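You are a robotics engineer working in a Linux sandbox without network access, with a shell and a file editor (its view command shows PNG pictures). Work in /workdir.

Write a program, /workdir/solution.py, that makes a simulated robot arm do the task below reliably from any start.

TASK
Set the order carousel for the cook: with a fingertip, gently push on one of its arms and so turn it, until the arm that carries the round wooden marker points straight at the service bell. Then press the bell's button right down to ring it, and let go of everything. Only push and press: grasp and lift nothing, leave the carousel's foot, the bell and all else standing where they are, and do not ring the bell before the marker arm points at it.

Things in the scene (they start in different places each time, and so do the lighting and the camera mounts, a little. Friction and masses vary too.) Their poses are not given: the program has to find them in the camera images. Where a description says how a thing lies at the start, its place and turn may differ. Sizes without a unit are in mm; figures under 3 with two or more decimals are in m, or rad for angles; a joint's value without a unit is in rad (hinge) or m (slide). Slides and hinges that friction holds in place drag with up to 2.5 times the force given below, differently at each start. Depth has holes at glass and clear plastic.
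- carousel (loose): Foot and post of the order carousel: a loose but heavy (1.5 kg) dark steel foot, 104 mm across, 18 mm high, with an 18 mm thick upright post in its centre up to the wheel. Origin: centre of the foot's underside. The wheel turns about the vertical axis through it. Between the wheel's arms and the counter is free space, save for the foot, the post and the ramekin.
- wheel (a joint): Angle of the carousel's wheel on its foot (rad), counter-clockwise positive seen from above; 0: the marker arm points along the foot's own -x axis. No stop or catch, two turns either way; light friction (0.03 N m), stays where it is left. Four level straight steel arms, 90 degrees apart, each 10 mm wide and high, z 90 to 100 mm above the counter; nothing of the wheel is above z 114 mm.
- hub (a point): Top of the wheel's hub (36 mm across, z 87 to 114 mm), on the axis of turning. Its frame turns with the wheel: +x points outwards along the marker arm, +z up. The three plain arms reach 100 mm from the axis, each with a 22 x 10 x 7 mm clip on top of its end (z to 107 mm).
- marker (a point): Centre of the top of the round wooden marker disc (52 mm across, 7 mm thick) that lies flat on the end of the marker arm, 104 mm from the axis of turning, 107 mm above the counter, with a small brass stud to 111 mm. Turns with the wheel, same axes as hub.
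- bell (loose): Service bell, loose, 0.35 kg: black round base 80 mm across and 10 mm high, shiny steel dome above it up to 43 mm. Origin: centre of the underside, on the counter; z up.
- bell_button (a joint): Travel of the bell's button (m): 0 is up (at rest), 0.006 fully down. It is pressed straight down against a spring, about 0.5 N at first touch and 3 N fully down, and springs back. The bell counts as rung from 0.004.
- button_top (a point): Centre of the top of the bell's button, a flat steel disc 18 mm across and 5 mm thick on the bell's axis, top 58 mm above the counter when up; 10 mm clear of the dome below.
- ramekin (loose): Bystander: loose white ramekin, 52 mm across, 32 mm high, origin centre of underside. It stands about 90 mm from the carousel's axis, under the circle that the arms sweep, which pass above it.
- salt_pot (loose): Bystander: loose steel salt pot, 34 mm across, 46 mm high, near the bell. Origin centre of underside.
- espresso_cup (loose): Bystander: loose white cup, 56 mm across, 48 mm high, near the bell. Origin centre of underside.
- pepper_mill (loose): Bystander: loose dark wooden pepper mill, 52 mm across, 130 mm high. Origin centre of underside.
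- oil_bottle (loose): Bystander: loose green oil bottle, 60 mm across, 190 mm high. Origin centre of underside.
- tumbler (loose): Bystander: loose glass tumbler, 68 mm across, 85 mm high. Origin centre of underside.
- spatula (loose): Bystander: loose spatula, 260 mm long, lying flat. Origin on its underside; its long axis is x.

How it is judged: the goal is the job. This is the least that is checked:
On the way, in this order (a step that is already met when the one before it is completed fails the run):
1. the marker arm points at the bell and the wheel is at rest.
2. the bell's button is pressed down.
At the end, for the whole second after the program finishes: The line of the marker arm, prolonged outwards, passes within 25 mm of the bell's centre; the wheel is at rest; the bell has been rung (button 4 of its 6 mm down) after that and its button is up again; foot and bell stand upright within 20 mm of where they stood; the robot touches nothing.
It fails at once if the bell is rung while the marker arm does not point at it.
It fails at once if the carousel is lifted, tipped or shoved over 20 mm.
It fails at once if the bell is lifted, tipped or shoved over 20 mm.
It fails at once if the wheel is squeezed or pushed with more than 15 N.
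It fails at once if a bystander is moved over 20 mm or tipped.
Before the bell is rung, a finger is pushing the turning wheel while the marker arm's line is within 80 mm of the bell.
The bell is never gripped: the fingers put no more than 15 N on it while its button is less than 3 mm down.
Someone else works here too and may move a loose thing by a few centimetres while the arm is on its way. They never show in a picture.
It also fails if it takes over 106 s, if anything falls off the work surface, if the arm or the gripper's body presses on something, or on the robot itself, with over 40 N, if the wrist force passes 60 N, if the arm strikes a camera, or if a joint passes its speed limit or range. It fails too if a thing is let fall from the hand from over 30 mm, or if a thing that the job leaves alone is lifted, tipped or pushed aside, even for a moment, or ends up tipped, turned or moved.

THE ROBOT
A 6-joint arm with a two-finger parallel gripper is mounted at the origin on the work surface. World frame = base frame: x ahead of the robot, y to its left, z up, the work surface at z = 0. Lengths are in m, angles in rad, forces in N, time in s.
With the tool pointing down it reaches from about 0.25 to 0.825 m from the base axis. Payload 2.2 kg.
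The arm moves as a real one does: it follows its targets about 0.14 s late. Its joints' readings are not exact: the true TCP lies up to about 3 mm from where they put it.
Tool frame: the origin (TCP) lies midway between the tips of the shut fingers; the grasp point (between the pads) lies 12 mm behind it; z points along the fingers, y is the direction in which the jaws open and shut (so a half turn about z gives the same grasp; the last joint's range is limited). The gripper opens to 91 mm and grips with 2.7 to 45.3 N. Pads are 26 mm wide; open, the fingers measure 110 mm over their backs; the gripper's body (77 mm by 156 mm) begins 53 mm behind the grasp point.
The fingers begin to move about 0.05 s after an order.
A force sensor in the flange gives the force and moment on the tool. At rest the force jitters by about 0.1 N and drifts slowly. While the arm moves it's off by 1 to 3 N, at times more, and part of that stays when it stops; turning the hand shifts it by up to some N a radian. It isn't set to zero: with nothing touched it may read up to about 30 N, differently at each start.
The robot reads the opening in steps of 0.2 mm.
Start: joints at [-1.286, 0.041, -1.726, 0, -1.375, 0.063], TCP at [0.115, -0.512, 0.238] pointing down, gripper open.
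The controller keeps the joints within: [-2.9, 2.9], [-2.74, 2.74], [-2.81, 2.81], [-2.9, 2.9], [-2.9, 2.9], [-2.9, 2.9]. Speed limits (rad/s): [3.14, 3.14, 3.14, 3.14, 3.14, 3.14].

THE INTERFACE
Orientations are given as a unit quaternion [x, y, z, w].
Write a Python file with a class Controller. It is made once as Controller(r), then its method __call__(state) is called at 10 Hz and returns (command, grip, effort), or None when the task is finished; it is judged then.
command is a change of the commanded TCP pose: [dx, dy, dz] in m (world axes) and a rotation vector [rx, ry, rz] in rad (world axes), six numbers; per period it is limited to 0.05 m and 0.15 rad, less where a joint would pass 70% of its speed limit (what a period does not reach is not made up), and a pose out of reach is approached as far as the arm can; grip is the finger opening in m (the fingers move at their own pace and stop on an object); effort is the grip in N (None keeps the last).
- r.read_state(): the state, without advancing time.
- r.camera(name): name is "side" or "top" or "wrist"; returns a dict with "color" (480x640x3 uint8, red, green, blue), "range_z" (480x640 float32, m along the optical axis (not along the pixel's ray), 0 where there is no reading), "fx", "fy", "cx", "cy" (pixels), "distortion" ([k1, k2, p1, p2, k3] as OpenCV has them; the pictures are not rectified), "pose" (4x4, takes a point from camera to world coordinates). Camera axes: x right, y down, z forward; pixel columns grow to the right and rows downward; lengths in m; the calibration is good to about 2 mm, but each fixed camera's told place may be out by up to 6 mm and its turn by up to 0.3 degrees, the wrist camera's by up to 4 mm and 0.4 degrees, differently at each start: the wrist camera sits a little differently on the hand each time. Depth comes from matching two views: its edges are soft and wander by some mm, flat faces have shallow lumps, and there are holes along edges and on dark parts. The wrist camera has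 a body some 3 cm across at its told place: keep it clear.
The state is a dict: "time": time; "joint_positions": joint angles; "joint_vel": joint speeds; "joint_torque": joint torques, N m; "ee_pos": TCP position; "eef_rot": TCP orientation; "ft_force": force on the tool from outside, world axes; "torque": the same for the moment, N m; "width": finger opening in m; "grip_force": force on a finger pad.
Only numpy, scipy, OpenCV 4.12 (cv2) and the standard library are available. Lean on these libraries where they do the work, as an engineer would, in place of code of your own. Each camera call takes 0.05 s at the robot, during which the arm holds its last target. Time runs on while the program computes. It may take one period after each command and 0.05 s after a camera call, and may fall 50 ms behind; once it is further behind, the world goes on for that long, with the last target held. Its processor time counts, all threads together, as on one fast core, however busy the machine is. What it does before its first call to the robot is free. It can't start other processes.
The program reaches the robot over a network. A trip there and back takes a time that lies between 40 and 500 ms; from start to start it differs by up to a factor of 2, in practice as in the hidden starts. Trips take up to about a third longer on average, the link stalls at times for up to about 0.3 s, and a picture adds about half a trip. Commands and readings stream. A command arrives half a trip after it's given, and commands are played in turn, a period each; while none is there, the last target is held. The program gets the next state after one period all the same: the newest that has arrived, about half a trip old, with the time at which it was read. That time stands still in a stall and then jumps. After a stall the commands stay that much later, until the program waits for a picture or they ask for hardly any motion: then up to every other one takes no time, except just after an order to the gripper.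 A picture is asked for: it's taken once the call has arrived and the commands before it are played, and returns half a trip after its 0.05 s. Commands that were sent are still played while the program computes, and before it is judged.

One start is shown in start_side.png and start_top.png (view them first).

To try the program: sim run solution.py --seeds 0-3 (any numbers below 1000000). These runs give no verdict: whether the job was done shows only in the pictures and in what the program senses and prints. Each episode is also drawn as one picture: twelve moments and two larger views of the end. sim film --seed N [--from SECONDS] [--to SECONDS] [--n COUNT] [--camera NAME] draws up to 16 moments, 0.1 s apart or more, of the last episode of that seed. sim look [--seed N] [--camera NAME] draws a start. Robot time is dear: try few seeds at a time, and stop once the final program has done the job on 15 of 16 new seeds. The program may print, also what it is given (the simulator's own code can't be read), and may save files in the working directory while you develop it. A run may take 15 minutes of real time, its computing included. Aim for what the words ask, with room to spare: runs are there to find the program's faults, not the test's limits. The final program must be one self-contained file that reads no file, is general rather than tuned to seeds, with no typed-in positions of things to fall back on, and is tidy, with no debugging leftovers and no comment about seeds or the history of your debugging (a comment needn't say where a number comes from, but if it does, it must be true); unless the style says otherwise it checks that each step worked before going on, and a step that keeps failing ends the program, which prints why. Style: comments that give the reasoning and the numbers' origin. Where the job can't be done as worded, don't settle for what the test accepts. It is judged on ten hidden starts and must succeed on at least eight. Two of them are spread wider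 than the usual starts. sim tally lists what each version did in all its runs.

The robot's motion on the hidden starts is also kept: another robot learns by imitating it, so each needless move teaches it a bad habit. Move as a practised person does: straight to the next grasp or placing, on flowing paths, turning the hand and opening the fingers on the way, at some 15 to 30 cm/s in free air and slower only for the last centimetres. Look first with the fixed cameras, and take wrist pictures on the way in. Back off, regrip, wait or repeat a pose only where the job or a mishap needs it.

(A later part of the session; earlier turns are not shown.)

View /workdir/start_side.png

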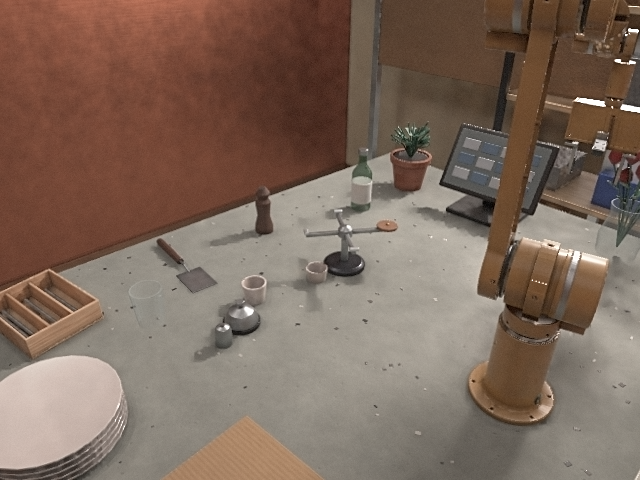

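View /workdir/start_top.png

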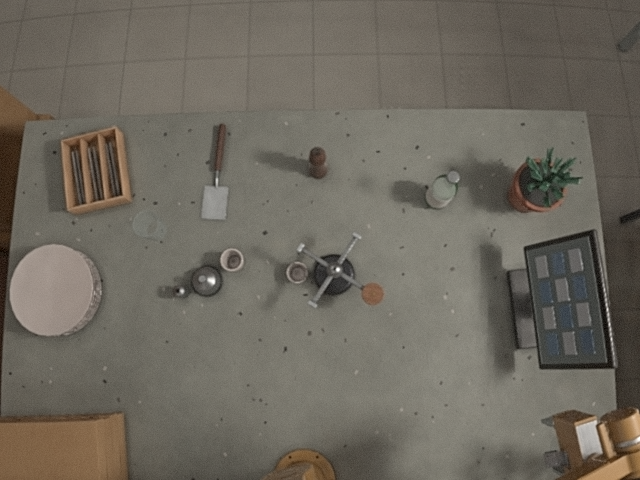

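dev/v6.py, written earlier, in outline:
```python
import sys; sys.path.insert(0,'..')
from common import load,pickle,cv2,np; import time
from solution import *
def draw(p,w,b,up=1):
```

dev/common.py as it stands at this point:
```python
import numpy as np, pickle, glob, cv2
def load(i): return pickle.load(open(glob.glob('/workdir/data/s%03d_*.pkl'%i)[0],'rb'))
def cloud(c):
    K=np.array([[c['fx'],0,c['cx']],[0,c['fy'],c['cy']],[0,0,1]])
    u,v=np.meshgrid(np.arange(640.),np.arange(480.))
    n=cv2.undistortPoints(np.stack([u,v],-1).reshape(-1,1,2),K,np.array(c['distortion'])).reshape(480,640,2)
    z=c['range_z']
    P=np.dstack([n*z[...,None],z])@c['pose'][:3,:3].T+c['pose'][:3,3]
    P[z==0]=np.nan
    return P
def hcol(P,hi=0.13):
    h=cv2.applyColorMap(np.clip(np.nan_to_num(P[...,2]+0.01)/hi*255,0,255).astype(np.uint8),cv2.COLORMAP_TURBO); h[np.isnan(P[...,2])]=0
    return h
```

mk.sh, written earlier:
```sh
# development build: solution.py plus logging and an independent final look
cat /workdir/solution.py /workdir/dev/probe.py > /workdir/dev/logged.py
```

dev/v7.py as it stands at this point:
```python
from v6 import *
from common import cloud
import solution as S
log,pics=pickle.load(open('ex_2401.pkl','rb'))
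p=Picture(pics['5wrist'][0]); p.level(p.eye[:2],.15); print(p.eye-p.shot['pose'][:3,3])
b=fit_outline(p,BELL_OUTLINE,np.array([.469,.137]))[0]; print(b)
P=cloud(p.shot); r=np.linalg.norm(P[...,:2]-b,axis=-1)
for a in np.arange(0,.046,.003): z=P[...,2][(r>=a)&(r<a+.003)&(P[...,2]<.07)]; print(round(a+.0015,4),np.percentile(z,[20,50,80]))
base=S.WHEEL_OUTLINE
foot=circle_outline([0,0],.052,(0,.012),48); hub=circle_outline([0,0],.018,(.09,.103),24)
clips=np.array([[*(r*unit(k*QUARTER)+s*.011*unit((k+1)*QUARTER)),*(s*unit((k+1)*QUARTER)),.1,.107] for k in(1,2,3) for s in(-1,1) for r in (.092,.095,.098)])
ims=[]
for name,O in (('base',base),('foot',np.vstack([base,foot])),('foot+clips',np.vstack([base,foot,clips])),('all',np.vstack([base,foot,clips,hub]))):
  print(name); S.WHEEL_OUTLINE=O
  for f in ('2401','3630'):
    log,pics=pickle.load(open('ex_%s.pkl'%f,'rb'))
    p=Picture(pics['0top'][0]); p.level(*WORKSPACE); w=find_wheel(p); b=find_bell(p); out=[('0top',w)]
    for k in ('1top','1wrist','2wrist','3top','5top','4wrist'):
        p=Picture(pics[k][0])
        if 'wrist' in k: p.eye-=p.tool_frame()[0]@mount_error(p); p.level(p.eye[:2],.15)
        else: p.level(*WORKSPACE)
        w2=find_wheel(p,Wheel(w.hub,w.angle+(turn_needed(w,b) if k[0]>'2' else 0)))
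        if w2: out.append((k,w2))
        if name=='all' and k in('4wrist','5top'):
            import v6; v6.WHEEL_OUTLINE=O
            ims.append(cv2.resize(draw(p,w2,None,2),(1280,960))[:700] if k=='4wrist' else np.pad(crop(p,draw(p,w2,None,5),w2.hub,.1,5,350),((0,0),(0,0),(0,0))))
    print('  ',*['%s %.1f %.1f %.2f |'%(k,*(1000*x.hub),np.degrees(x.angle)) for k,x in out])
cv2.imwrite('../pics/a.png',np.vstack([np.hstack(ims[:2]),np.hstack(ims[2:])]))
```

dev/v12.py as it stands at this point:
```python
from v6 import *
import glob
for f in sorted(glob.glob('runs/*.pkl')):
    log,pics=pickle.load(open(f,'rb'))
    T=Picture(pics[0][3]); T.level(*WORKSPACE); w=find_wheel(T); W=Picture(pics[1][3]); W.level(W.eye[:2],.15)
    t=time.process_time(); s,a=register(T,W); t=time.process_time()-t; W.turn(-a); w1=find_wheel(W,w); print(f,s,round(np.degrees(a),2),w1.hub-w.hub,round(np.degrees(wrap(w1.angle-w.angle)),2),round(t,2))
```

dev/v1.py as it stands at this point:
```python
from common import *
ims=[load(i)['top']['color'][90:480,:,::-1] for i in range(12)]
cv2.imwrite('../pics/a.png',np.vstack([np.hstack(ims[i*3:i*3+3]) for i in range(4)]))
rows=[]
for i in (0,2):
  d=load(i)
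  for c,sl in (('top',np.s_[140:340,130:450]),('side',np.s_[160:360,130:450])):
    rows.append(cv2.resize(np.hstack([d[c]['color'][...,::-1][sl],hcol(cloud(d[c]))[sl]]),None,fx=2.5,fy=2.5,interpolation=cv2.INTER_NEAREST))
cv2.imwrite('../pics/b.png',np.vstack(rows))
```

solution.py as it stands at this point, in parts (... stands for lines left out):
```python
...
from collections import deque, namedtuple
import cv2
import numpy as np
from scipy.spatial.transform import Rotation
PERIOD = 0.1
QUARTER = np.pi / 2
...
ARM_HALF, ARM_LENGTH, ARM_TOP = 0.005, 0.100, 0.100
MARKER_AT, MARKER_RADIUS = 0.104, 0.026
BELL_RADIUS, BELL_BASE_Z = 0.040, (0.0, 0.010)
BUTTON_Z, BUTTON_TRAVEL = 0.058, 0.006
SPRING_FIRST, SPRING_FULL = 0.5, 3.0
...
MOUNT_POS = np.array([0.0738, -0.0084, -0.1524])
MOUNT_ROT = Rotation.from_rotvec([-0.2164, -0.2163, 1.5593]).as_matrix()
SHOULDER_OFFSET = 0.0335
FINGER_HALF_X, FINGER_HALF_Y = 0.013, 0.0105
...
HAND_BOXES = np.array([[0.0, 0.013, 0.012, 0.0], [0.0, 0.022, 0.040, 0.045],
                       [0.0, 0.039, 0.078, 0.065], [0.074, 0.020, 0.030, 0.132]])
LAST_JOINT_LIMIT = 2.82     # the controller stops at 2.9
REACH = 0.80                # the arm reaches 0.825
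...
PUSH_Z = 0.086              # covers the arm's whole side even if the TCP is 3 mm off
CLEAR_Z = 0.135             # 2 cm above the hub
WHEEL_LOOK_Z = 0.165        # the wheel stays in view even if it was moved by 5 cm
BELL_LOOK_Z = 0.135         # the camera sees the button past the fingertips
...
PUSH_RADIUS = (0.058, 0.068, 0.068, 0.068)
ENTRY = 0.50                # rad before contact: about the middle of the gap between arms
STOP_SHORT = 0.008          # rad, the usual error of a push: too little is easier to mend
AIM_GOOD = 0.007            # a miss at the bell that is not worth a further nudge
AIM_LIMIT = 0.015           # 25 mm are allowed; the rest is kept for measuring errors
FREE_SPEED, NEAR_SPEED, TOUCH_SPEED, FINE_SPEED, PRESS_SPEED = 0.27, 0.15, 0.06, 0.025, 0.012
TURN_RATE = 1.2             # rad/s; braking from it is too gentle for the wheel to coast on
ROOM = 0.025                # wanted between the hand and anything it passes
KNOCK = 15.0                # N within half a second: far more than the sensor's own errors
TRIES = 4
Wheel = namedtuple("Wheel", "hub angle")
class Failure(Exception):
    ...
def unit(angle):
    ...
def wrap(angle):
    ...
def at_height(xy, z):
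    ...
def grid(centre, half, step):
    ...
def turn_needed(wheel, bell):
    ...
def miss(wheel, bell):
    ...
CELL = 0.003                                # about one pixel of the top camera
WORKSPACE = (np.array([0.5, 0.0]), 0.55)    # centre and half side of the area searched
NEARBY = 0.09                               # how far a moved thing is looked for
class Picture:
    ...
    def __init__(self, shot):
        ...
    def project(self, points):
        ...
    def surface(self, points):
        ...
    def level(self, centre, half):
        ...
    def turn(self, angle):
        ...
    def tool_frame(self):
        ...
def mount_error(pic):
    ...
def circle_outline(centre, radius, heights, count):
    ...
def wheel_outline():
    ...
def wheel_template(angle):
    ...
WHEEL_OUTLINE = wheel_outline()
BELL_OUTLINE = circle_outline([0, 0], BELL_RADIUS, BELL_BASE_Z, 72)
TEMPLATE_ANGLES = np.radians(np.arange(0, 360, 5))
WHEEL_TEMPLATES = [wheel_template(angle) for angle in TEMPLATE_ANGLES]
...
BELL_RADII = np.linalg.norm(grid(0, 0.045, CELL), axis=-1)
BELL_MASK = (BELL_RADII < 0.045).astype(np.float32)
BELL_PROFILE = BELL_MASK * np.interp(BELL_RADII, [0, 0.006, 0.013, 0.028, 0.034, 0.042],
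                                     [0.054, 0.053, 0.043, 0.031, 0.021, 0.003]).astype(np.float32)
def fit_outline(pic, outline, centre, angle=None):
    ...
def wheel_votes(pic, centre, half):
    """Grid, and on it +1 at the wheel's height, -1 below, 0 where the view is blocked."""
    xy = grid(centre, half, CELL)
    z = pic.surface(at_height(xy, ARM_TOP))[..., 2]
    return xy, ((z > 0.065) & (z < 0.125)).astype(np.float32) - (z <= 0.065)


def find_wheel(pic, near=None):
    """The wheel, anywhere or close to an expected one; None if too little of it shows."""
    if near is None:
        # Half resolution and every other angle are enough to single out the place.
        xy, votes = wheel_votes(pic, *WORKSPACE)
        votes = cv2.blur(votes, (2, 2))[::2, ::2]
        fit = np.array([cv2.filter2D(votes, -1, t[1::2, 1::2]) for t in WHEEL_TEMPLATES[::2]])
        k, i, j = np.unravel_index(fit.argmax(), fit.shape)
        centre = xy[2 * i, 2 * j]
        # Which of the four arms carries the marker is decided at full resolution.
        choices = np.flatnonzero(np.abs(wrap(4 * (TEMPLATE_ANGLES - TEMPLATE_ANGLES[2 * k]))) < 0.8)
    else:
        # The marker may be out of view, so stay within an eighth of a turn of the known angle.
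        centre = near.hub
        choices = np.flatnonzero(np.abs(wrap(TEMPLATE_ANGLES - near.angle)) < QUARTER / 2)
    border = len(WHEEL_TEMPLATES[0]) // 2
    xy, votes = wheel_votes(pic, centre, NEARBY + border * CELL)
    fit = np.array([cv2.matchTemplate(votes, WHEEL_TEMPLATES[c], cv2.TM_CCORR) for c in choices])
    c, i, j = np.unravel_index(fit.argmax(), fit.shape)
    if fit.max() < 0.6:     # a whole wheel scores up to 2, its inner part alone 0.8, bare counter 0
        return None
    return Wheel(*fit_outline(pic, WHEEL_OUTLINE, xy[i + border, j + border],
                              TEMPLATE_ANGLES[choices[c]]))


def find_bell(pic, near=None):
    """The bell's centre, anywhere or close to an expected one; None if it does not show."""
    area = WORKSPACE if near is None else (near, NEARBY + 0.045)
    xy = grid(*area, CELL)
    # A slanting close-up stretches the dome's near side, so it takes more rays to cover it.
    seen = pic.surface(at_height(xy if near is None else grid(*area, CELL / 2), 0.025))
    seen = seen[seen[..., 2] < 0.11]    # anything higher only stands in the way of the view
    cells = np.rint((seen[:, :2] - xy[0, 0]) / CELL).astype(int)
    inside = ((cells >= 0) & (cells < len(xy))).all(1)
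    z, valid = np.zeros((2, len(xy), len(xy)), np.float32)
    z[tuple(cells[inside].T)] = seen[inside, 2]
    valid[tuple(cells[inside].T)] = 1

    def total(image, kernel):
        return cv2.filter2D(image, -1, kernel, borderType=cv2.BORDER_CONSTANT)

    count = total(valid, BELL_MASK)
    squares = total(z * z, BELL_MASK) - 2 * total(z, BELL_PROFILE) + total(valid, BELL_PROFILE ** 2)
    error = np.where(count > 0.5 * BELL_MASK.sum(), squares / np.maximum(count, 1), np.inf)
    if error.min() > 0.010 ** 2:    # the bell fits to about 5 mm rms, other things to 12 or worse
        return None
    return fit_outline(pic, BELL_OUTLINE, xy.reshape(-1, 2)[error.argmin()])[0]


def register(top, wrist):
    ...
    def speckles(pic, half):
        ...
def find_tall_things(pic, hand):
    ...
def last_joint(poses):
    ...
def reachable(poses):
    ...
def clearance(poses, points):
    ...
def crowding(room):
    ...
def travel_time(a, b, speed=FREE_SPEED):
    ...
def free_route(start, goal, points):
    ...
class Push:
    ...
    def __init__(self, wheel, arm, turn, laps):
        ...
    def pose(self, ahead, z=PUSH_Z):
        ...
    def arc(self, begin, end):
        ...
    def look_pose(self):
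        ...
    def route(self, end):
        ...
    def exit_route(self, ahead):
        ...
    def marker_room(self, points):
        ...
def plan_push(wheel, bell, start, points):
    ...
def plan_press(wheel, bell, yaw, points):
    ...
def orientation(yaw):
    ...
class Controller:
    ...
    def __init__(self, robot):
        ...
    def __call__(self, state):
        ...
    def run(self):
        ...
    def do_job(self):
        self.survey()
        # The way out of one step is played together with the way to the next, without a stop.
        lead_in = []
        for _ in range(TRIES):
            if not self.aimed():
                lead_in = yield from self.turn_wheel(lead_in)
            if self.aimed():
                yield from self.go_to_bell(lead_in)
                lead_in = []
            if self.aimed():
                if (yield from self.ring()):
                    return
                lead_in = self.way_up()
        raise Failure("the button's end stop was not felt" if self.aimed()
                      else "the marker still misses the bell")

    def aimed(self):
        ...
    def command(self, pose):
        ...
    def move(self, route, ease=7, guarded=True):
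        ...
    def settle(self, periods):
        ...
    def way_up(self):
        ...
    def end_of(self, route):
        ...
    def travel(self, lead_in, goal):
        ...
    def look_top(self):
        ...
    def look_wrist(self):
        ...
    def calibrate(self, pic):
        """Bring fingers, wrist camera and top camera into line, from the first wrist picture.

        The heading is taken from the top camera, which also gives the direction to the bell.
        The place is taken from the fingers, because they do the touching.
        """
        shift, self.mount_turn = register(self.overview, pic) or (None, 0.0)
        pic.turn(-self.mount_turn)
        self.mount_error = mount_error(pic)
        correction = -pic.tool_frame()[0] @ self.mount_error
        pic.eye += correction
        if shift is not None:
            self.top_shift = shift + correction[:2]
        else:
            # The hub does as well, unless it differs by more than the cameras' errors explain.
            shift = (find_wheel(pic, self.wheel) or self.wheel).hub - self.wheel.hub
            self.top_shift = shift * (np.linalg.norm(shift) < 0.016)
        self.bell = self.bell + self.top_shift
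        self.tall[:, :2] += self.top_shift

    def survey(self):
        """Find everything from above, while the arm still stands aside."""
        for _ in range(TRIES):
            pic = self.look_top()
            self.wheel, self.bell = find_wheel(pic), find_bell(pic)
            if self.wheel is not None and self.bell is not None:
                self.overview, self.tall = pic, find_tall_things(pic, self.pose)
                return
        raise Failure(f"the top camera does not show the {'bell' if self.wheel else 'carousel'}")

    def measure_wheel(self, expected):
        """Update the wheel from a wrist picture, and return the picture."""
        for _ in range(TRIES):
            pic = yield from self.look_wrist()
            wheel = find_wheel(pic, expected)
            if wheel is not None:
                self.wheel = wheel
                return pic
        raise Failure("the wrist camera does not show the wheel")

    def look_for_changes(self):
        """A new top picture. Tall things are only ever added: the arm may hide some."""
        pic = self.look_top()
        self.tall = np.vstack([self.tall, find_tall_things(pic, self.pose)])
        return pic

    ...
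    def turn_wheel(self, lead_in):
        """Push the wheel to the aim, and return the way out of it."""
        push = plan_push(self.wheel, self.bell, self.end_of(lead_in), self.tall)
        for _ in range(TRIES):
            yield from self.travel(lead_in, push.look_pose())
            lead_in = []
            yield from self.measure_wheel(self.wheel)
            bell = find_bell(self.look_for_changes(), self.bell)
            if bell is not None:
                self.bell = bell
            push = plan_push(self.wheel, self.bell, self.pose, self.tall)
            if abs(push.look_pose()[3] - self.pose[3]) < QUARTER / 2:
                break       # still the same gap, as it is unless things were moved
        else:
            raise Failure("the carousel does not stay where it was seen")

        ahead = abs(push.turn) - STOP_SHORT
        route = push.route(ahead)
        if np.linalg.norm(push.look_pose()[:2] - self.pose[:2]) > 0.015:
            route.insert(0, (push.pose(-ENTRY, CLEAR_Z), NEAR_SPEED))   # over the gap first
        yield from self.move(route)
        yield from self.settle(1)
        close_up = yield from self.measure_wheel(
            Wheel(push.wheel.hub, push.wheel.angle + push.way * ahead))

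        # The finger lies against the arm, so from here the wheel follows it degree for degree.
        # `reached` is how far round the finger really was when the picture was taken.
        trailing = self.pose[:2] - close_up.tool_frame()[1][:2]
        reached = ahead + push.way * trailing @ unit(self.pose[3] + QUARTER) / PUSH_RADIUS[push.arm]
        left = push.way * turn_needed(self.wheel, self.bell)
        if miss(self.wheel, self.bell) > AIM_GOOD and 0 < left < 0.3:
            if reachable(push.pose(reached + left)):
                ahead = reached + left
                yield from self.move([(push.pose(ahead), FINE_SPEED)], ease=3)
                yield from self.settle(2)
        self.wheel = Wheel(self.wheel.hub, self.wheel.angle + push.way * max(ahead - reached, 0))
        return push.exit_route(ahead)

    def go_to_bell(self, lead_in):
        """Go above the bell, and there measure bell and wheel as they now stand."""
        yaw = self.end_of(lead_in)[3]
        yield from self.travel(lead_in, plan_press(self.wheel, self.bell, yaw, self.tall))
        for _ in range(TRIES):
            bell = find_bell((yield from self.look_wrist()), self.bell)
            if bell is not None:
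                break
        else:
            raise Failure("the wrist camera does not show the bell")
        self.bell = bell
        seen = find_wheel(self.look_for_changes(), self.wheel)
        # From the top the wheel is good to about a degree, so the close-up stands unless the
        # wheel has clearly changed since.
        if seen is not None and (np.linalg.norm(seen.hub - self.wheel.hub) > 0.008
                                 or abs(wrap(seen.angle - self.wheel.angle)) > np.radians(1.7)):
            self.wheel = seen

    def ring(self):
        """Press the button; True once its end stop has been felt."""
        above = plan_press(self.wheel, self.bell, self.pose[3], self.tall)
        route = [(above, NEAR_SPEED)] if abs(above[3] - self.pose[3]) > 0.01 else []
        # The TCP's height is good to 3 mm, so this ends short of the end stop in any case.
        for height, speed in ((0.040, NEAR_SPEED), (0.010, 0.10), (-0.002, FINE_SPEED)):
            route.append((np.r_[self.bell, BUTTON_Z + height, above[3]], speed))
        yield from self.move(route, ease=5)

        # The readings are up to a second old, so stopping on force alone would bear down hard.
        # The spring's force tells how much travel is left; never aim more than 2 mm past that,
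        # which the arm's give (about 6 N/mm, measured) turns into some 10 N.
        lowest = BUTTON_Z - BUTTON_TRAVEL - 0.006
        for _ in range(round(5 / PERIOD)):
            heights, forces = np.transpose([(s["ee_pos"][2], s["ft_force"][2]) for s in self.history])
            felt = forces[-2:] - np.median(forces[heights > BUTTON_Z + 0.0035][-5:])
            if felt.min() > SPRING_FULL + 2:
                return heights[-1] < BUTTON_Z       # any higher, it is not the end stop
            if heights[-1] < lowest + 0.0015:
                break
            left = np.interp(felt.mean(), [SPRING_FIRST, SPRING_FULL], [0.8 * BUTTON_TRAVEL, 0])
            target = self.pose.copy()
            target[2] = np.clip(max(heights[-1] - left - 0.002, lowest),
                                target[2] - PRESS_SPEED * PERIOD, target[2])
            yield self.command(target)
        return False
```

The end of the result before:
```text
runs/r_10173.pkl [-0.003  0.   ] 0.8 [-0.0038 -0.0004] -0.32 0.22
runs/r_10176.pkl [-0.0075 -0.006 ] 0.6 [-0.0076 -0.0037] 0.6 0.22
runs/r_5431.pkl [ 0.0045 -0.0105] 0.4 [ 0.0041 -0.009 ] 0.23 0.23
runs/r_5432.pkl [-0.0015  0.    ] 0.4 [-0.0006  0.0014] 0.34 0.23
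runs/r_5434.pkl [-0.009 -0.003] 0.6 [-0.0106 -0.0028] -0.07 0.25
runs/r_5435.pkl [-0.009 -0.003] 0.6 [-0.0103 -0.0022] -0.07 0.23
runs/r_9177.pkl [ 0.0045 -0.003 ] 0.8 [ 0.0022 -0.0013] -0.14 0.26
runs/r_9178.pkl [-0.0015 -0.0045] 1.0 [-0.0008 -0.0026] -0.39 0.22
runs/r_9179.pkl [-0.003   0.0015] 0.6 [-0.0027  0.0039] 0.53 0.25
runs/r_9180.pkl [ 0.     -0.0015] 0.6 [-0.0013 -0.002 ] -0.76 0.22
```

```bash
cd /workdir/dev; cat > v15.py <<'E'
from v6 import *
import glob, solution as S
src=open('../solution.py').read().replace("    if error.min() >","    print('   rms %.4f cover %.2f'%(np.sqrt(error.min()),count.ravel()[error.argmin()]/BELL_MASK.sum()),xy.reshape(-1,2)[error.argmin()], 'next %.4f'%np.sqrt(np.where(np.linalg.norm(xy-xy.reshape(-1,2)[error.argmin()],axis=-1)>.03,error,1).min()))\n    if error.min() >").replace("    if fit.max() < 0.6","    print('   wheel fit %.2f'%fit.max())\n    if fit.max() < 0.6")
G={}; exec(src,G)
log,pics=pickle.load(open('ex_2401.pkl','rb'))
for k in ('5wrist','6wrist'):
    p=Picture(pics[k][0]); p.level(p.eye[:2],.15); print(k,G['find_bell'](p,np.array([.48,.1])))
ims=[]
for f in sorted(glob.glob('runs/*.pkl')):
    log,pics=pickle.load(open(f,'rb')); print(f)
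    T=Picture(pics[0][3]); T.level(*WORKSPACE); b=G['find_bell'](T); w=G['find_wheel'](T)
    p=Picture(pics[-2][3]); p.level(p.eye[:2],.15); G['find_bell'](p,b)
    p=Picture(pics[3][3]); p.level(p.eye[:2],.15); G['find_wheel'](p,Wheel(w.hub,w.angle+turn_needed(w,b)))
    ims.append(np.clip(128+2*(pics[-1][3]['color'].astype(int)-pics[0][3]['color']),0,255).astype(np.uint8)[90:400,40:560])
ims+=[ims[0]*0]*(-len(ims)%3)
cv2.imwrite('../pics/a.png',np.vstack([np.hstack(ims[i:i+3]) for i in range(0,len(ims),3)]))
E
python3 v15.py
```

View /workdir/pics/a.png

```text
   rms 0.0151 cover 0.80 [0.468 0.142] next 0.0189
5wrist None
   rms 0.0189 cover 0.70 [0.462 0.145] next 0.0228
6wrist None
runs/r_10173.pkl
   rms 0.0050 cover 0.88 [ 0.461 -0.156] next 0.0139
   wheel fit 1.59
   rms 0.0063 cover 0.92 [ 0.4558 -0.1511] next 0.0206
   wheel fit 1.12
runs/r_10176.pkl
   rms 0.0045 cover 0.82 [0.488 0.201] next 0.0139
   wheel fit 1.50
   rms 0.0061 cover 0.95 [0.474  0.1974] next 0.0171
   wheel fit 0.97
runs/r_5431.pkl
   rms 0.0046 cover 0.80 [0.566 0.231] next 0.0143
   wheel fit 1.57
   rms 0.0035 cover 0.93 [0.5676 0.2199] next 0.0181
   wheel fit 1.09
runs/r_5432.pkl
   rms 0.0042 cover 0.84 [0.47  0.141] next 0.0151
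   wheel fit 1.51
   rms 0.0081 cover 0.91 [0.4696 0.1368] next 0.0215
   wheel fit 0.95
runs/r_5434.pkl
   rms 0.0045 cover 0.88 [ 0.47 -0.12] next 0.0130
   wheel fit 1.59
   rms 0.0034 cover 0.88 [ 0.4613 -0.1256] next 0.0194
   wheel fit 1.06
runs/r_5435.pkl
   rms 0.0051 cover 0.80 [ 0.665 -0.084] next 0.0143
   wheel fit 1.63
   rms 0.0028 cover 0.94 [ 0.6551 -0.0871] next 0.0173
   wheel fit 0.92
runs/r_9177.pkl
   rms 0.0038 cover 0.92 [ 0.491 -0.066] next 0.0137
   wheel fit 1.57
   rms 0.0071 cover 0.91 [ 0.4898 -0.0722] next 0.0211
   wheel fit 1.12
runs/r_9178.pkl
   rms 0.0039 cover 0.79 [0.464 0.237] next 0.0127
   wheel fit 1.46
   rms 0.0077 cover 0.88 [0.465  0.2356] next 0.0166
   wheel fit 0.88
runs/r_9179.pkl
   rms 0.0046 cover 0.86 [0.488 0.09 ] next 0.0137
   wheel fit 1.49
   rms 0.0027 cover 0.93 [0.4887 0.0921] next 0.0204
   wheel fit 0.93
runs/r_9180.pkl
   rms 0.0050 cover 0.94 [ 0.437 -0.078] next 0.0147
   wheel fit 1.51
   rms 0.0043 cover 0.91 [ 0.439  -0.0789] next 0.0185
   wheel fit 1.11
```

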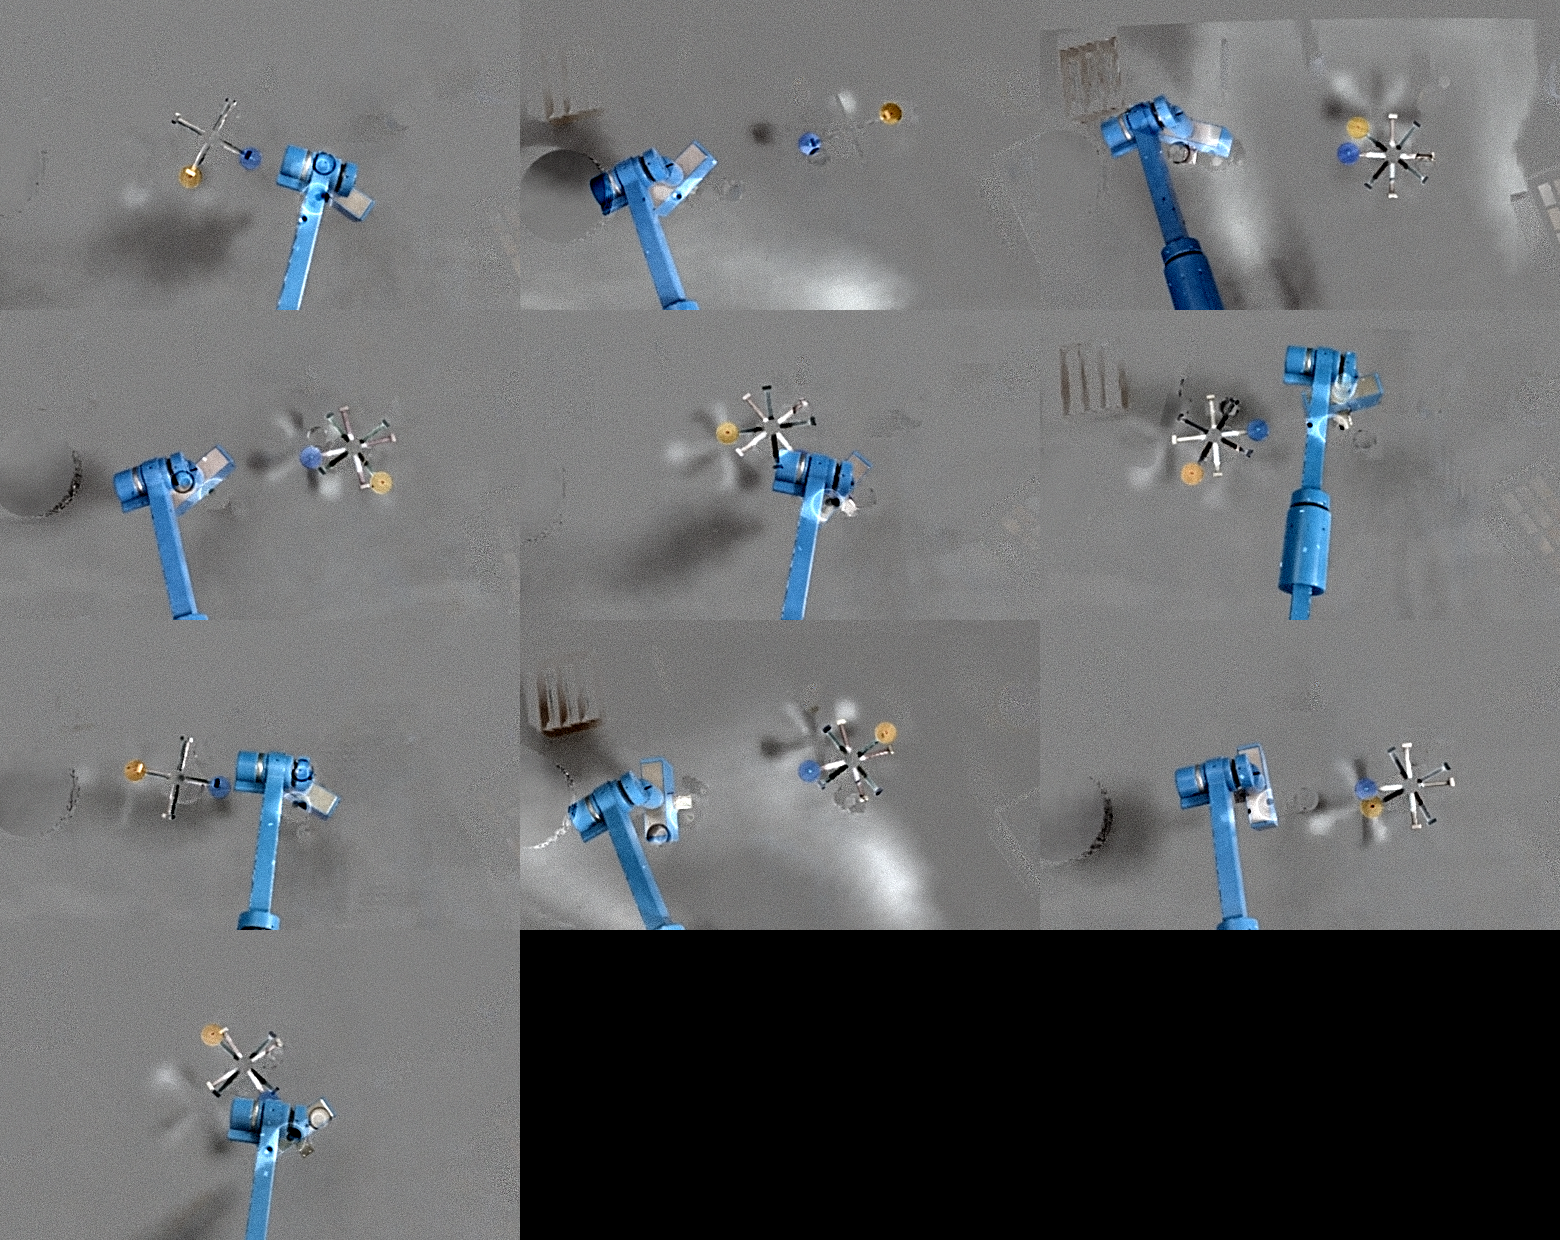

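```bash
cd /workdir; python3 - <<'E'
s=open('solution.py').read()
def rep(a,b,n=1):
    global s
    assert s.count(a)==n,a
    s=s.replace(a,b)
def between(a,b,new):
    global s
    i=s.index(a); j=s.index(b,i) if b else len(s); s=s[:i]+new+s[j:]
rep('''    seen = seen[seen[..., 2] < 0.11]    # anything higher only stands in the way of the view
''','''    # Anything higher than the bell, with the stray readings along its edges, is only in the way.
    high = cv2.dilate((seen[..., 2] > 0.075).astype(np.uint8), np.ones((5, 5), np.uint8))
    seen = seen[(high == 0) & np.isfinite(seen[..., 2])]
''')
rep("count > 0.5 *","count > 0.6 *")
rep("error.min() > 0.010 ** 2:    # the bell fits to about 5 mm rms, other things to 12 or worse","error.min() > 0.009 ** 2:    # the bell fits to about 5 mm rms, other things to 12 or so")
between("    def measure_wheel","    def look_for_changes",'''    def find_from_wrist(self, find, expected, name):
        """Find a thing in a wrist picture; if it does not show, draw back for a wider view."""
        for attempt in range(3):
            if attempt:
                back = np.r_[-0.025 * unit(self.pose[3]), 0.05, 0]
                yield from self.travel([], self.pose + back)
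            found = find((yield from self.look_wrist()), expected)
            if found is not None:
                return found
        raise Failure(f"the wrist camera does not show the {name}")

''')
rep("            yield from self.measure_wheel(self.wheel)\n","            self.wheel = yield from self.find_from_wrist(find_wheel, self.wheel, \"wheel\")\n")
rep('''        close_up = yield from self.measure_wheel(
            Wheel(push.wheel.hub, push.wheel.angle + push.way * ahead))
''','''        close_up = yield from self.look_wrist()
        expected = Wheel(push.wheel.hub, push.wheel.angle + push.way * ahead)
        self.wheel = find_wheel(close_up, expected)
        if self.wheel is None:
            raise Failure("the wheel is not at the fingertip after the push")
''')
between("        for _ in range(TRIES):\n            bell = find_bell((yield","        seen = find_wheel(self.look_for","        self.bell = yield from self.find_from_wrist(find_bell, self.bell, \"bell\")\n")
rep('''        route = [(above, NEAR_SPEED)] if abs(above[3] - self.pose[3]) > 0.01 else []
''','''        # If things were moved, line up first rather than sweep low past the bell's neighbours.
        lined_up = np.allclose(above, self.pose, atol=0.015)
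        route = [] if lined_up else free_route(self.pose, above, self.tall)
''')
open('solution.py','w').write(s)
E
cd dev; python3 v15.py | grep -v "wheel\|runs"; sh mk.sh
cat > inj.py <<'E'

_fw2,_fb2=find_wheel,find_bell
_cnt={'b':0}
_rng=np.random.default_rng(_os.getpid()); _d=unit(_rng.uniform(0,6.28))*0.045
def find_wheel(pic,near=None):
    w=_fw2(pic,near)
    if near is None and MODE=='wheel': print('INJECT wheel',_d); return Wheel(w.hub+_d,w.angle+0.2)
    return w
def find_bell(pic,near=None):
    b=_fb2(pic,near); _cnt['b']+=1
    if MODE=='late' and _cnt['b']<=2 and b is not None: print('INJECT bell',_d); return b+_d
    if MODE=='early' and _cnt['b']<=1: print('INJECT bell',_d); return b+_d
    return b
E
for m in wheel late; do (cat logged.py; echo "MODE='$m'"; cat inj.py) > inj_$m.py; done; cd ..; sim run dev/inj_wheel.py --seeds 10-12;  sim run dev/inj_late.py --seeds 13-15
```

```text
   rms 0.0029 cover 0.77 [0.468 0.139] next 0.0192
5wrist [0.4692 0.1392]
   rms 0.0080 cover 0.63 [0.465 0.142] next 0.0203
6wrist [0.4685 0.1382]
   rms 0.0050 cover 0.88 [ 0.461 -0.156] next 0.0151
   rms 0.0028 cover 0.90 [ 0.4558 -0.1511] next 0.0199
   rms 0.0045 cover 0.82 [0.488 0.201] next 0.0152
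   rms 0.0028 cover 0.93 [0.474  0.1974] next 0.0172
   rms 0.0046 cover 0.80 [0.566 0.231] next 0.0144
   rms 0.0032 cover 0.90 [0.5676 0.2199] next 0.0181
   rms 0.0042 cover 0.84 [0.47  0.141] next 0.0151
   rms 0.0029 cover 0.89 [0.4696 0.1368] next 0.0202
   rms 0.0045 cover 0.88 [ 0.47 -0.12] next 0.0145
   rms 0.0034 cover 0.87 [ 0.4613 -0.1256] next 0.0202
   rms 0.0051 cover 0.80 [ 0.665 -0.084] next 0.0145
   rms 0.0028 cover 0.93 [ 0.6551 -0.0871] next 0.0197
   rms 0.0038 cover 0.92 [ 0.491 -0.066] next 0.0155
   rms 0.0030 cover 0.89 [ 0.4898 -0.0722] next 0.0201
   rms 0.0039 cover 0.79 [0.464 0.237] next 0.0140
   rms 0.0027 cover 0.87 [0.465  0.2356] next 0.0169
   rms 0.0046 cover 0.86 [0.488 0.09 ] next 0.0147
   rms 0.0027 cover 0.91 [0.4887 0.0921] next 0.0202
   rms 0.0050 cover 0.94 [ 0.437 -0.078] next 0.0147
   rms 0.0032 cover 0.89 [ 0.439  -0.0789] next 0.0185
seed 10: ran (19.21 s, 0.08 s of it while the program computed)
  peaks (forces smoothed over 0.04 s; joint_speed as a share of its limit): {'wrist_N': 8.93, 'joint_speed': 0.3}
  printed:
      t0.0 fixed wheel (array([0.6442, 0.2088]), 265.28) dz 0.0023
    INJECT wheel [0.0441 0.0089]
      t0.0 fixed bell [ 0.4529 -0.1156]
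      plan arm 3 turn -42.0 room 0.060 aim 234.77
      shift (array([-0.006 , -0.0015]), np.float64(1.2))
      mount [-0.0025 -0.0029  0.    ]
      t4.3 wrist wheel (array([0.6392, 0.2087]), 264.45) dz 0.0007
      t4.3 fixed bell [ 0.4508 -0.1177]
      plan arm 3 turn -24.4 room 0.060 aim 240.00
      t8.5 wrist wheel (array([0.6422, 0.2087]), 241.15) dz 0.0002
      t12.3 wrist bell [ 0.4515 -0.1165]
      t12.3 fixed wheel (array([0.6411, 0.2079]), 240.55) dz 0.0023
    Rung. The marker's line passes 0 mm from the bell's centre.
      end t17.5 id 14144
seed 11: ran (20.95 s, 0.09 s of it while the program computed)
  peaks (forces smoothed over 0.04 s; joint_speed as a share of its limit): {'wrist_N': 13.33, 'joint_speed': 0.4}
  printed:
      t0.0 fixed wheel (array([0.5384, 0.0312]), 328.85) dz -0.0052
    INJECT wheel [0.0438 0.0105]
      t0.0 fixed bell [ 0.4283 -0.2166]
      plan arm 2 turn -101.1 room 0.060 aim 239.23
      shift (array([ 0.003 , -0.0045]), np.float64(0.2))
      mount [-0.0034  0.002   0.    ]
      t3.7 wrist wheel (array([0.5438, 0.0306]), 329.38) dz 0.0010
      t3.7 fixed bell [ 0.4344 -0.2185]
      plan arm 2 turn -83.1 room 0.060 aim 246.28
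      t9.1 wrist wheel (array([0.5462, 0.03  ]), 248.83) dz -0.0000
      t13.1 wrist bell [ 0.4326 -0.2181]
      t13.1 fixed wheel (array([0.5448, 0.0296]), 244.77) dz -0.0052
    Rung. The marker's line passes 2 mm from the bell's centre.
      end t19.0 id 14147
seed 12: ran (13.46 s, 0.07 s of it while the program computed)
  peaks (forces smoothed over 0.04 s; joint_speed as a share of its limit): {'wrist_N': 1.48, 'joint_speed': 0.39}
  printed:
      t0.0 fixed wheel (array([ 0.625 , -0.0476]), 144.08) dz 0.0044
    INJECT wheel [ 0.0368 -0.0258]
      t0.0 fixed bell [0.6024 0.1023]
      plan arm 3 turn -46.9 room 0.060 aim 108.66
      shift (array([-0.0015, -0.009 ]), np.float64(0.4))
      mount [0.0017 0.0005 0.    ]
      t3.9 wrist wheel (array([ 0.6216, -0.0517]), 144.31) dz -0.0067
      t3.9 fixed bell None
      plan arm 0 turn -46.5 room 0.060 aim 97.86
      t7.0 wrist wheel (array([ 0.6212, -0.0511]), 144.27) dz -0.0062
      t7.0 fixed bell [0.601  0.0945]
      plan arm 0 turn -46.4 room 0.060 aim 97.88
      t10.6 wrist wheel (array([ 0.6224, -0.0508]), 100.53) dz -0.0061
    Stopped: the hand cannot get at the bell.
      end t11.8 id 14150
seed 10 drawn, picture: /workdir/pics/film_27_10.png
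seed 11 drawn, picture: /workdir/pics/film_27_11.png
seed 12 drawn, picture: /workdir/pics/film_27_12.png
3 run
seed 13: ran (28.2 s, 0.09 s of it while the program computed)
  peaks (forces smoothed over 0.04 s; joint_speed as a share of its limit): {'wrist_N': 7.45, 'joint_speed': 0.43}
  printed:
      t0.0 fixed wheel (array([ 0.5278, -0.1898]), 202.52) dz -0.0062
      t0.0 fixed bell [0.543  0.1094]
    INJECT bell [-0.0277 -0.0355]
      plan arm 0 turn -109.8 room 0.060 aim 92.72
      shift (array([-0.003, -0.006]), np.float64(0.4))
      mount [0.     0.0027 0.    ]
      t3.2 wrist wheel (array([ 0.5219, -0.1936]), 203.05) dz -0.0039
      t3.2 fixed bell [0.5384 0.1054]
    INJECT bell [-0.0277 -0.0355]
      plan arm 0 turn -110.6 room 0.060 aim 92.44
      t8.0 wrist wheel (array([ 0.5245, -0.1924]), 95.0) dz -0.0043
      t11.3 wrist bell [0.5381 0.1045]
      t11.3 fixed wheel (array([ 0.523, -0.194]), 92.84) dz -0.0063
      plan arm 0 turn -5.6 room 0.060 aim 87.38
      t14.2 wrist wheel (array([ 0.5232, -0.1941]), 93.1) dz -0.0043
      t14.2 fixed bell [0.5382 0.1051]
      plan arm 0 turn -6.0 room 0.060 aim 87.12
      t17.6 wrist wheel (array([ 0.524, -0.193]), 88.92) dz -0.0043
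      t21.1 wrist bell [0.5388 0.1038]
      t21.1 fixed wheel (array([ 0.5229, -0.1937]), 86.54) dz -0.0060
    Rung. The marker's line passes 1 mm from the bell's centre.
      end t26.4 id 16769
seed 14: ran (20.29 s, 0.09 s of it while the program computed)
  peaks (forces smoothed over 0.04 s; joint_speed as a share of its limit): {'wrist_N': 7.01, 'joint_speed': 0.42}
  printed:
      t0.0 fixed wheel (array([ 0.5928, -0.149 ]), 5.44) dz -0.0006
      t0.0 fixed bell [0.4844 0.0388]
    INJECT bell [-0.0142  0.0427]
      plan arm 1 turn 112.6 room 0.060 aim 118.03
      shift (array([ 0.0015, -0.0075]), np.float64(0.4))
      mount [-0.0017  0.0014  0.    ]
      t3.8 wrist wheel (array([ 0.5931, -0.1573]), 5.39) dz -0.0029
      t3.8 fixed bell [0.4871 0.0297]
    INJECT bell [-0.0142  0.0427]
      plan arm 1 turn 112.2 room 0.060 aim 117.64
      t9.2 wrist wheel (array([ 0.5931, -0.1563]), 118.49) dz -0.0023
      t12.1 wrist bell [0.4854 0.0303]
      t12.1 fixed wheel (array([ 0.5941, -0.1592]), 117.69) dz -0.0006
    Rung. The marker's line passes 6 mm from the bell's centre.
      end t18.4 id 16771
seed 15: ran (18.32 s, 0.07 s of it while the program computed)
  peaks (forces smoothed over 0.04 s; joint_speed as a share of its limit): {'wrist_N': 10.78, 'joint_speed': 0.4}
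  printed:
      t0.0 fixed wheel (array([0.5054, 0.1831]), 147.32) dz -0.0017
      t0.0 fixed bell [ 0.4169 -0.115 ]
    INJECT bell [0.0139 0.0428]
      plan arm 1 turn 106.4 room 0.060 aim 253.69
      shift (array([-0.0015, -0.003 ]), np.float64(0.4))
      mount [ 0.001  -0.0033  0.    ]
      t3.9 wrist wheel (array([0.505 , 0.1781]), 147.71) dz -0.0050
      t3.9 fixed bell [ 0.4165 -0.1203]
    INJECT bell [0.0139 0.0428]
      plan arm 1 turn 106.0 room 0.060 aim 253.72
      t8.6 wrist wheel (array([0.5062, 0.1793]), 250.92) dz -0.0054
      t11.8 wrist bell [ 0.4182 -0.1185]
      t11.8 fixed wheel (array([0.5051, 0.1772]), 253.46) dz -0.0017
    Rung. The marker's line passes 0 mm from the bell's centre.
      end t16.6 id 16772
seed 13 drawn, picture: /workdir/pics/film_30_13.png
seed 14 drawn, picture: /workdir/pics/film_30_14.png
seed 15 drawn, picture: /workdir/pics/film_30_15.png
3 run
```

```bash
cd /workdir; cat > dev/v16.py <<'E'
from v6 import *
from common import cloud
log,pics=pickle.load(open('runs/r_14150.pkl','rb')); p=Picture(pics[1][3]); rot,tcp=p.tool_frame(); T=((cloud(p.shot)-tcp)@rot-mount_error(p)).reshape(-1,3); T=T[(T[:,2]<.005)&(T[:,0]<.03)]
for z in np.arange(0,.1,.005):
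    q=T[(-T[:,2]>z)&(-T[:,2]<z+.005)]
    if len(q)>20: print(round(z,3),len(q),'y',np.percentile(q[:,1],[3,97]),'x',np.percentile(q[:,0],[10,50,90]))
E
(cd dev; python3 v16.py); mkdir -p dev/looks; for s in $(seq 100 179); do f=$(sim look --seed $s --camera top | awk '{print $2}'); mv $f dev/looks/$s.png; done; ls dev/looks | wc -l
```

View /workdir/pics/film_27_12.png

```text
0.0 60 y [-0.0196  0.0303] x [-0.0071  0.0101  0.0118]
0.005 126 y [-0.0111  0.0115] x [-0.0028  0.0124  0.0135]
0.01 287 y [-0.0095  0.0106] x [0.0118 0.0131 0.0138]
0.015 341 y [-0.0102  0.0106] x [0.0116 0.0131 0.0137]
0.02 384 y [-0.0098  0.0087] x [0.0117 0.0131 0.0138]
0.025 455 y [-0.0101  0.0092] x [0.0115 0.013  0.0137]
0.03 440 y [-0.0107  0.0106] x [0.0113 0.0129 0.0138]
0.035 526 y [-0.0104  0.0122] x [0.0115 0.0131 0.0138]
0.04 776 y [-0.0108  0.01  ] x [0.0047 0.0128 0.0135]
0.045 1457 y [-0.0098  0.0089] x [-0.0046  0.009   0.0131]
0.05 730 y [-0.0116  0.0318] x [-0.0014  0.0129  0.0136]
0.055 874 y [-0.0152  0.0141] x [0.0032 0.0133 0.014 ]
0.06 988 y [-0.0377  0.0266] x [0.0059 0.0132 0.0138]
0.065 495 y [-0.0607  0.0347] x [0.0064 0.0135 0.0152]
0.07 747 y [-0.0522  0.0314] x [0.0105 0.017  0.0184]
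0.075 3626 y [-0.0295  0.0268] x [0.0175 0.0189 0.0194]
0.08 3945 y [-0.0424  0.0272] x [0.0178 0.019  0.0196]
0.085 3037 y [-0.0621  0.0439] x [0.0199 0.0214 0.0221]
0.09 12386 y [-0.0611  0.0428] x [0.0215 0.0221 0.0227]
0.095 14323 y [-0.0585  0.0392] x [0.0215 0.0221 0.0227]
80
```

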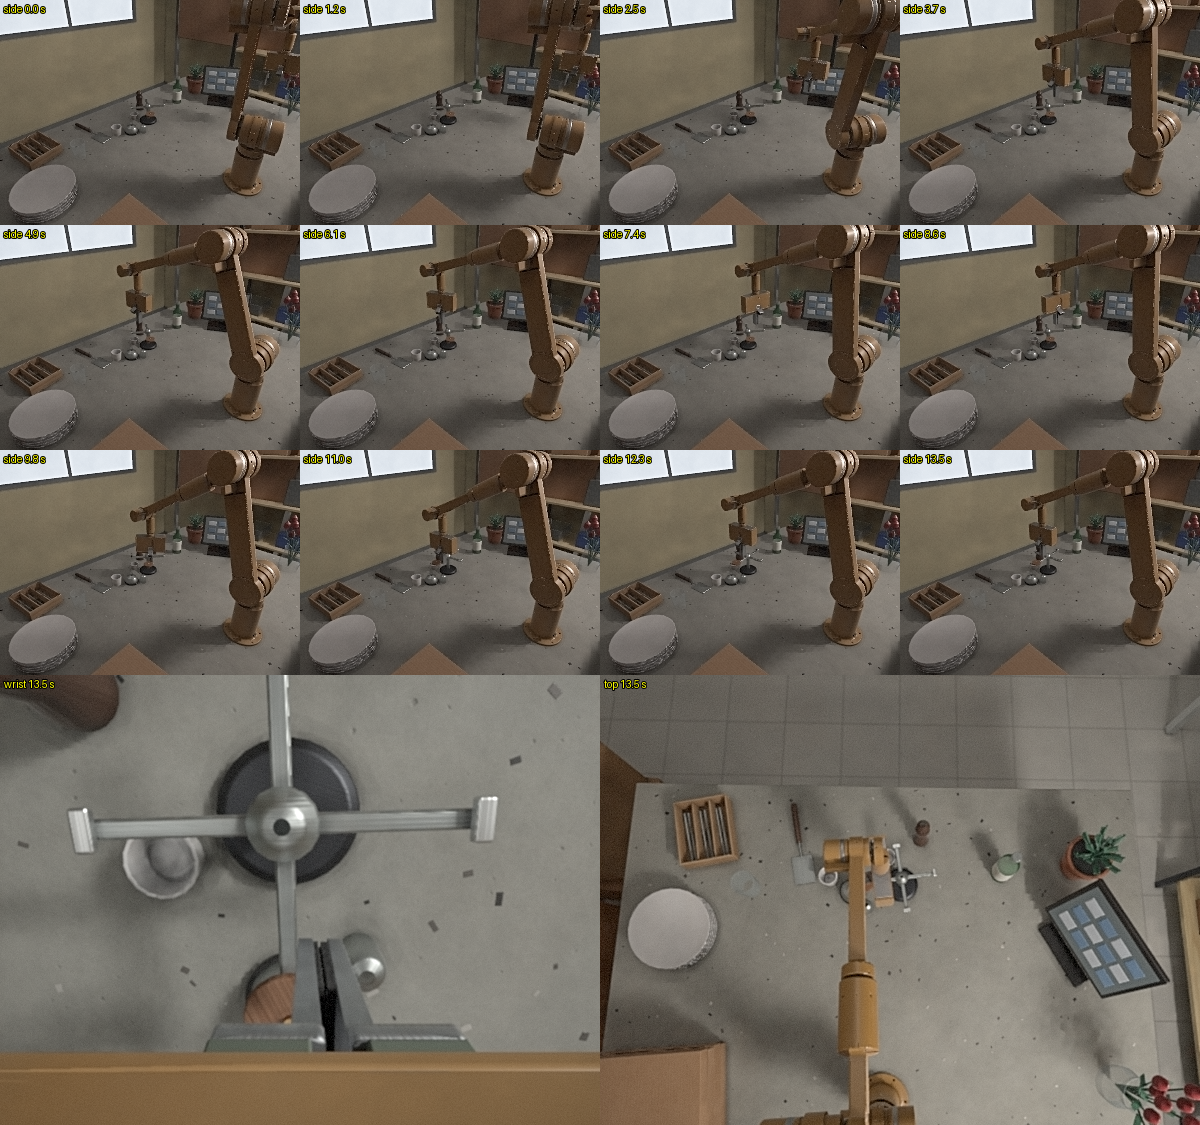

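```bash
cd /workdir/dev; cat > v17.py <<'E'
import cv2,numpy as np,glob
R=[]
def ring(g,r):
    gx=cv2.Sobel(g,cv2.CV_32F,1,0);gy=cv2.Sobel(g,cv2.CV_32F,0,1); m=np.hypot(gx,gy)+25; y,x=np.mgrid[-26:27,-26:27].astype(np.float32); d=np.hypot(x,y)+1e-6; k=np.exp(-(d-r)**2/1.5); k/=k.sum()
    return cv2.filter2D(gx/m,-1,k*x/d)+cv2.filter2D(gy/m,-1,k*y/d)
for f in sorted(glob.glob('looks/*.png')):
    im=cv2.imread(f); g=cv2.cvtColor(im,6).astype(np.float32); M=np.zeros_like(g); M[150:380,140:500]=1
    F=np.maximum(ring(g,20),ring(g,21))*M-cv2.blur(g,(24,24))/400; c=np.array(cv2.minMaxLoc(F)[3]); cv2.circle(M,tuple(c.tolist()),25,0,-1)
    b=np.array(cv2.minMaxLoc(np.maximum(ring(g,15.3),ring(g,16))*M)[3]); d=np.linalg.norm(b-c)*2.5
    cv2.circle(im,tuple(b.tolist()),2,(0,0,255),-1); cv2.putText(im,'%s %d'%(f[6:9],d),(125,145),0,.6,(0,255,255),2); R.append((d,f[6:9],im[125:365,120:500]))
R.sort(key=lambda r:r[0]); print([(int(r[0]),r[1]) for r in R])
S=R[:15]+R[-5:]
cv2.imwrite('../pics/a.png',np.vstack([np.hstack([r[2] for r in S[i:i+5]]) for i in range(0,20,5)]))
E
python3 v17.py
```

View /workdir/pics/a.png

```text
[(63, '112'), (146, '153'), (155, '154'), (167, '107'), (187, '105'), (194, '119'), (207, '171'), (208, '139'), (208, '155'), (209, '151'), (210, '127'), (210, '137'), (217, '106'), (219, '135'), (220, '145'), (222, '134'), (225, '114'), (225, '120'), (227, '169'), (237, '124'), (250, '173'), (251, '144'), (252, '132'), (254, '163'), (257, '158'), (260, '148'), (263, '129'), (264, '177'), (266, '122'), (266, '104'), (266, '166'), (267, '157'), (271, '115'), (273, '175'), (274, '146'), (277, '138'), (278, '168'), (285, '142'), (288, '179'), (290, '130'), (290, '103'), (295, '110'), (300, '113'), (304, '167'), (319, '164'), (320, '123'), (329, '150'), (330, '159'), (334, '178'), (338, '131'), (344, '117'), (353, '174'), (354, '141'), (358, '147'), (359, '100'), (361, '170'), (361, '136'), (362, '176'), (380, '121'), (382, '149'), (382, '102'), (384, '143'),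 (387, '152'), (392, '140'), (395, '125'), (412, '128'), (412, '111'), (415, '108'), (416, '133'), (436, '160'), (439, '126'), (448, '162'), (449, '156'), (458, '101'), (477, '172'), (477, '118'), (500, '116'), (510, '161'), (529, '109'), (544, '165')]
```

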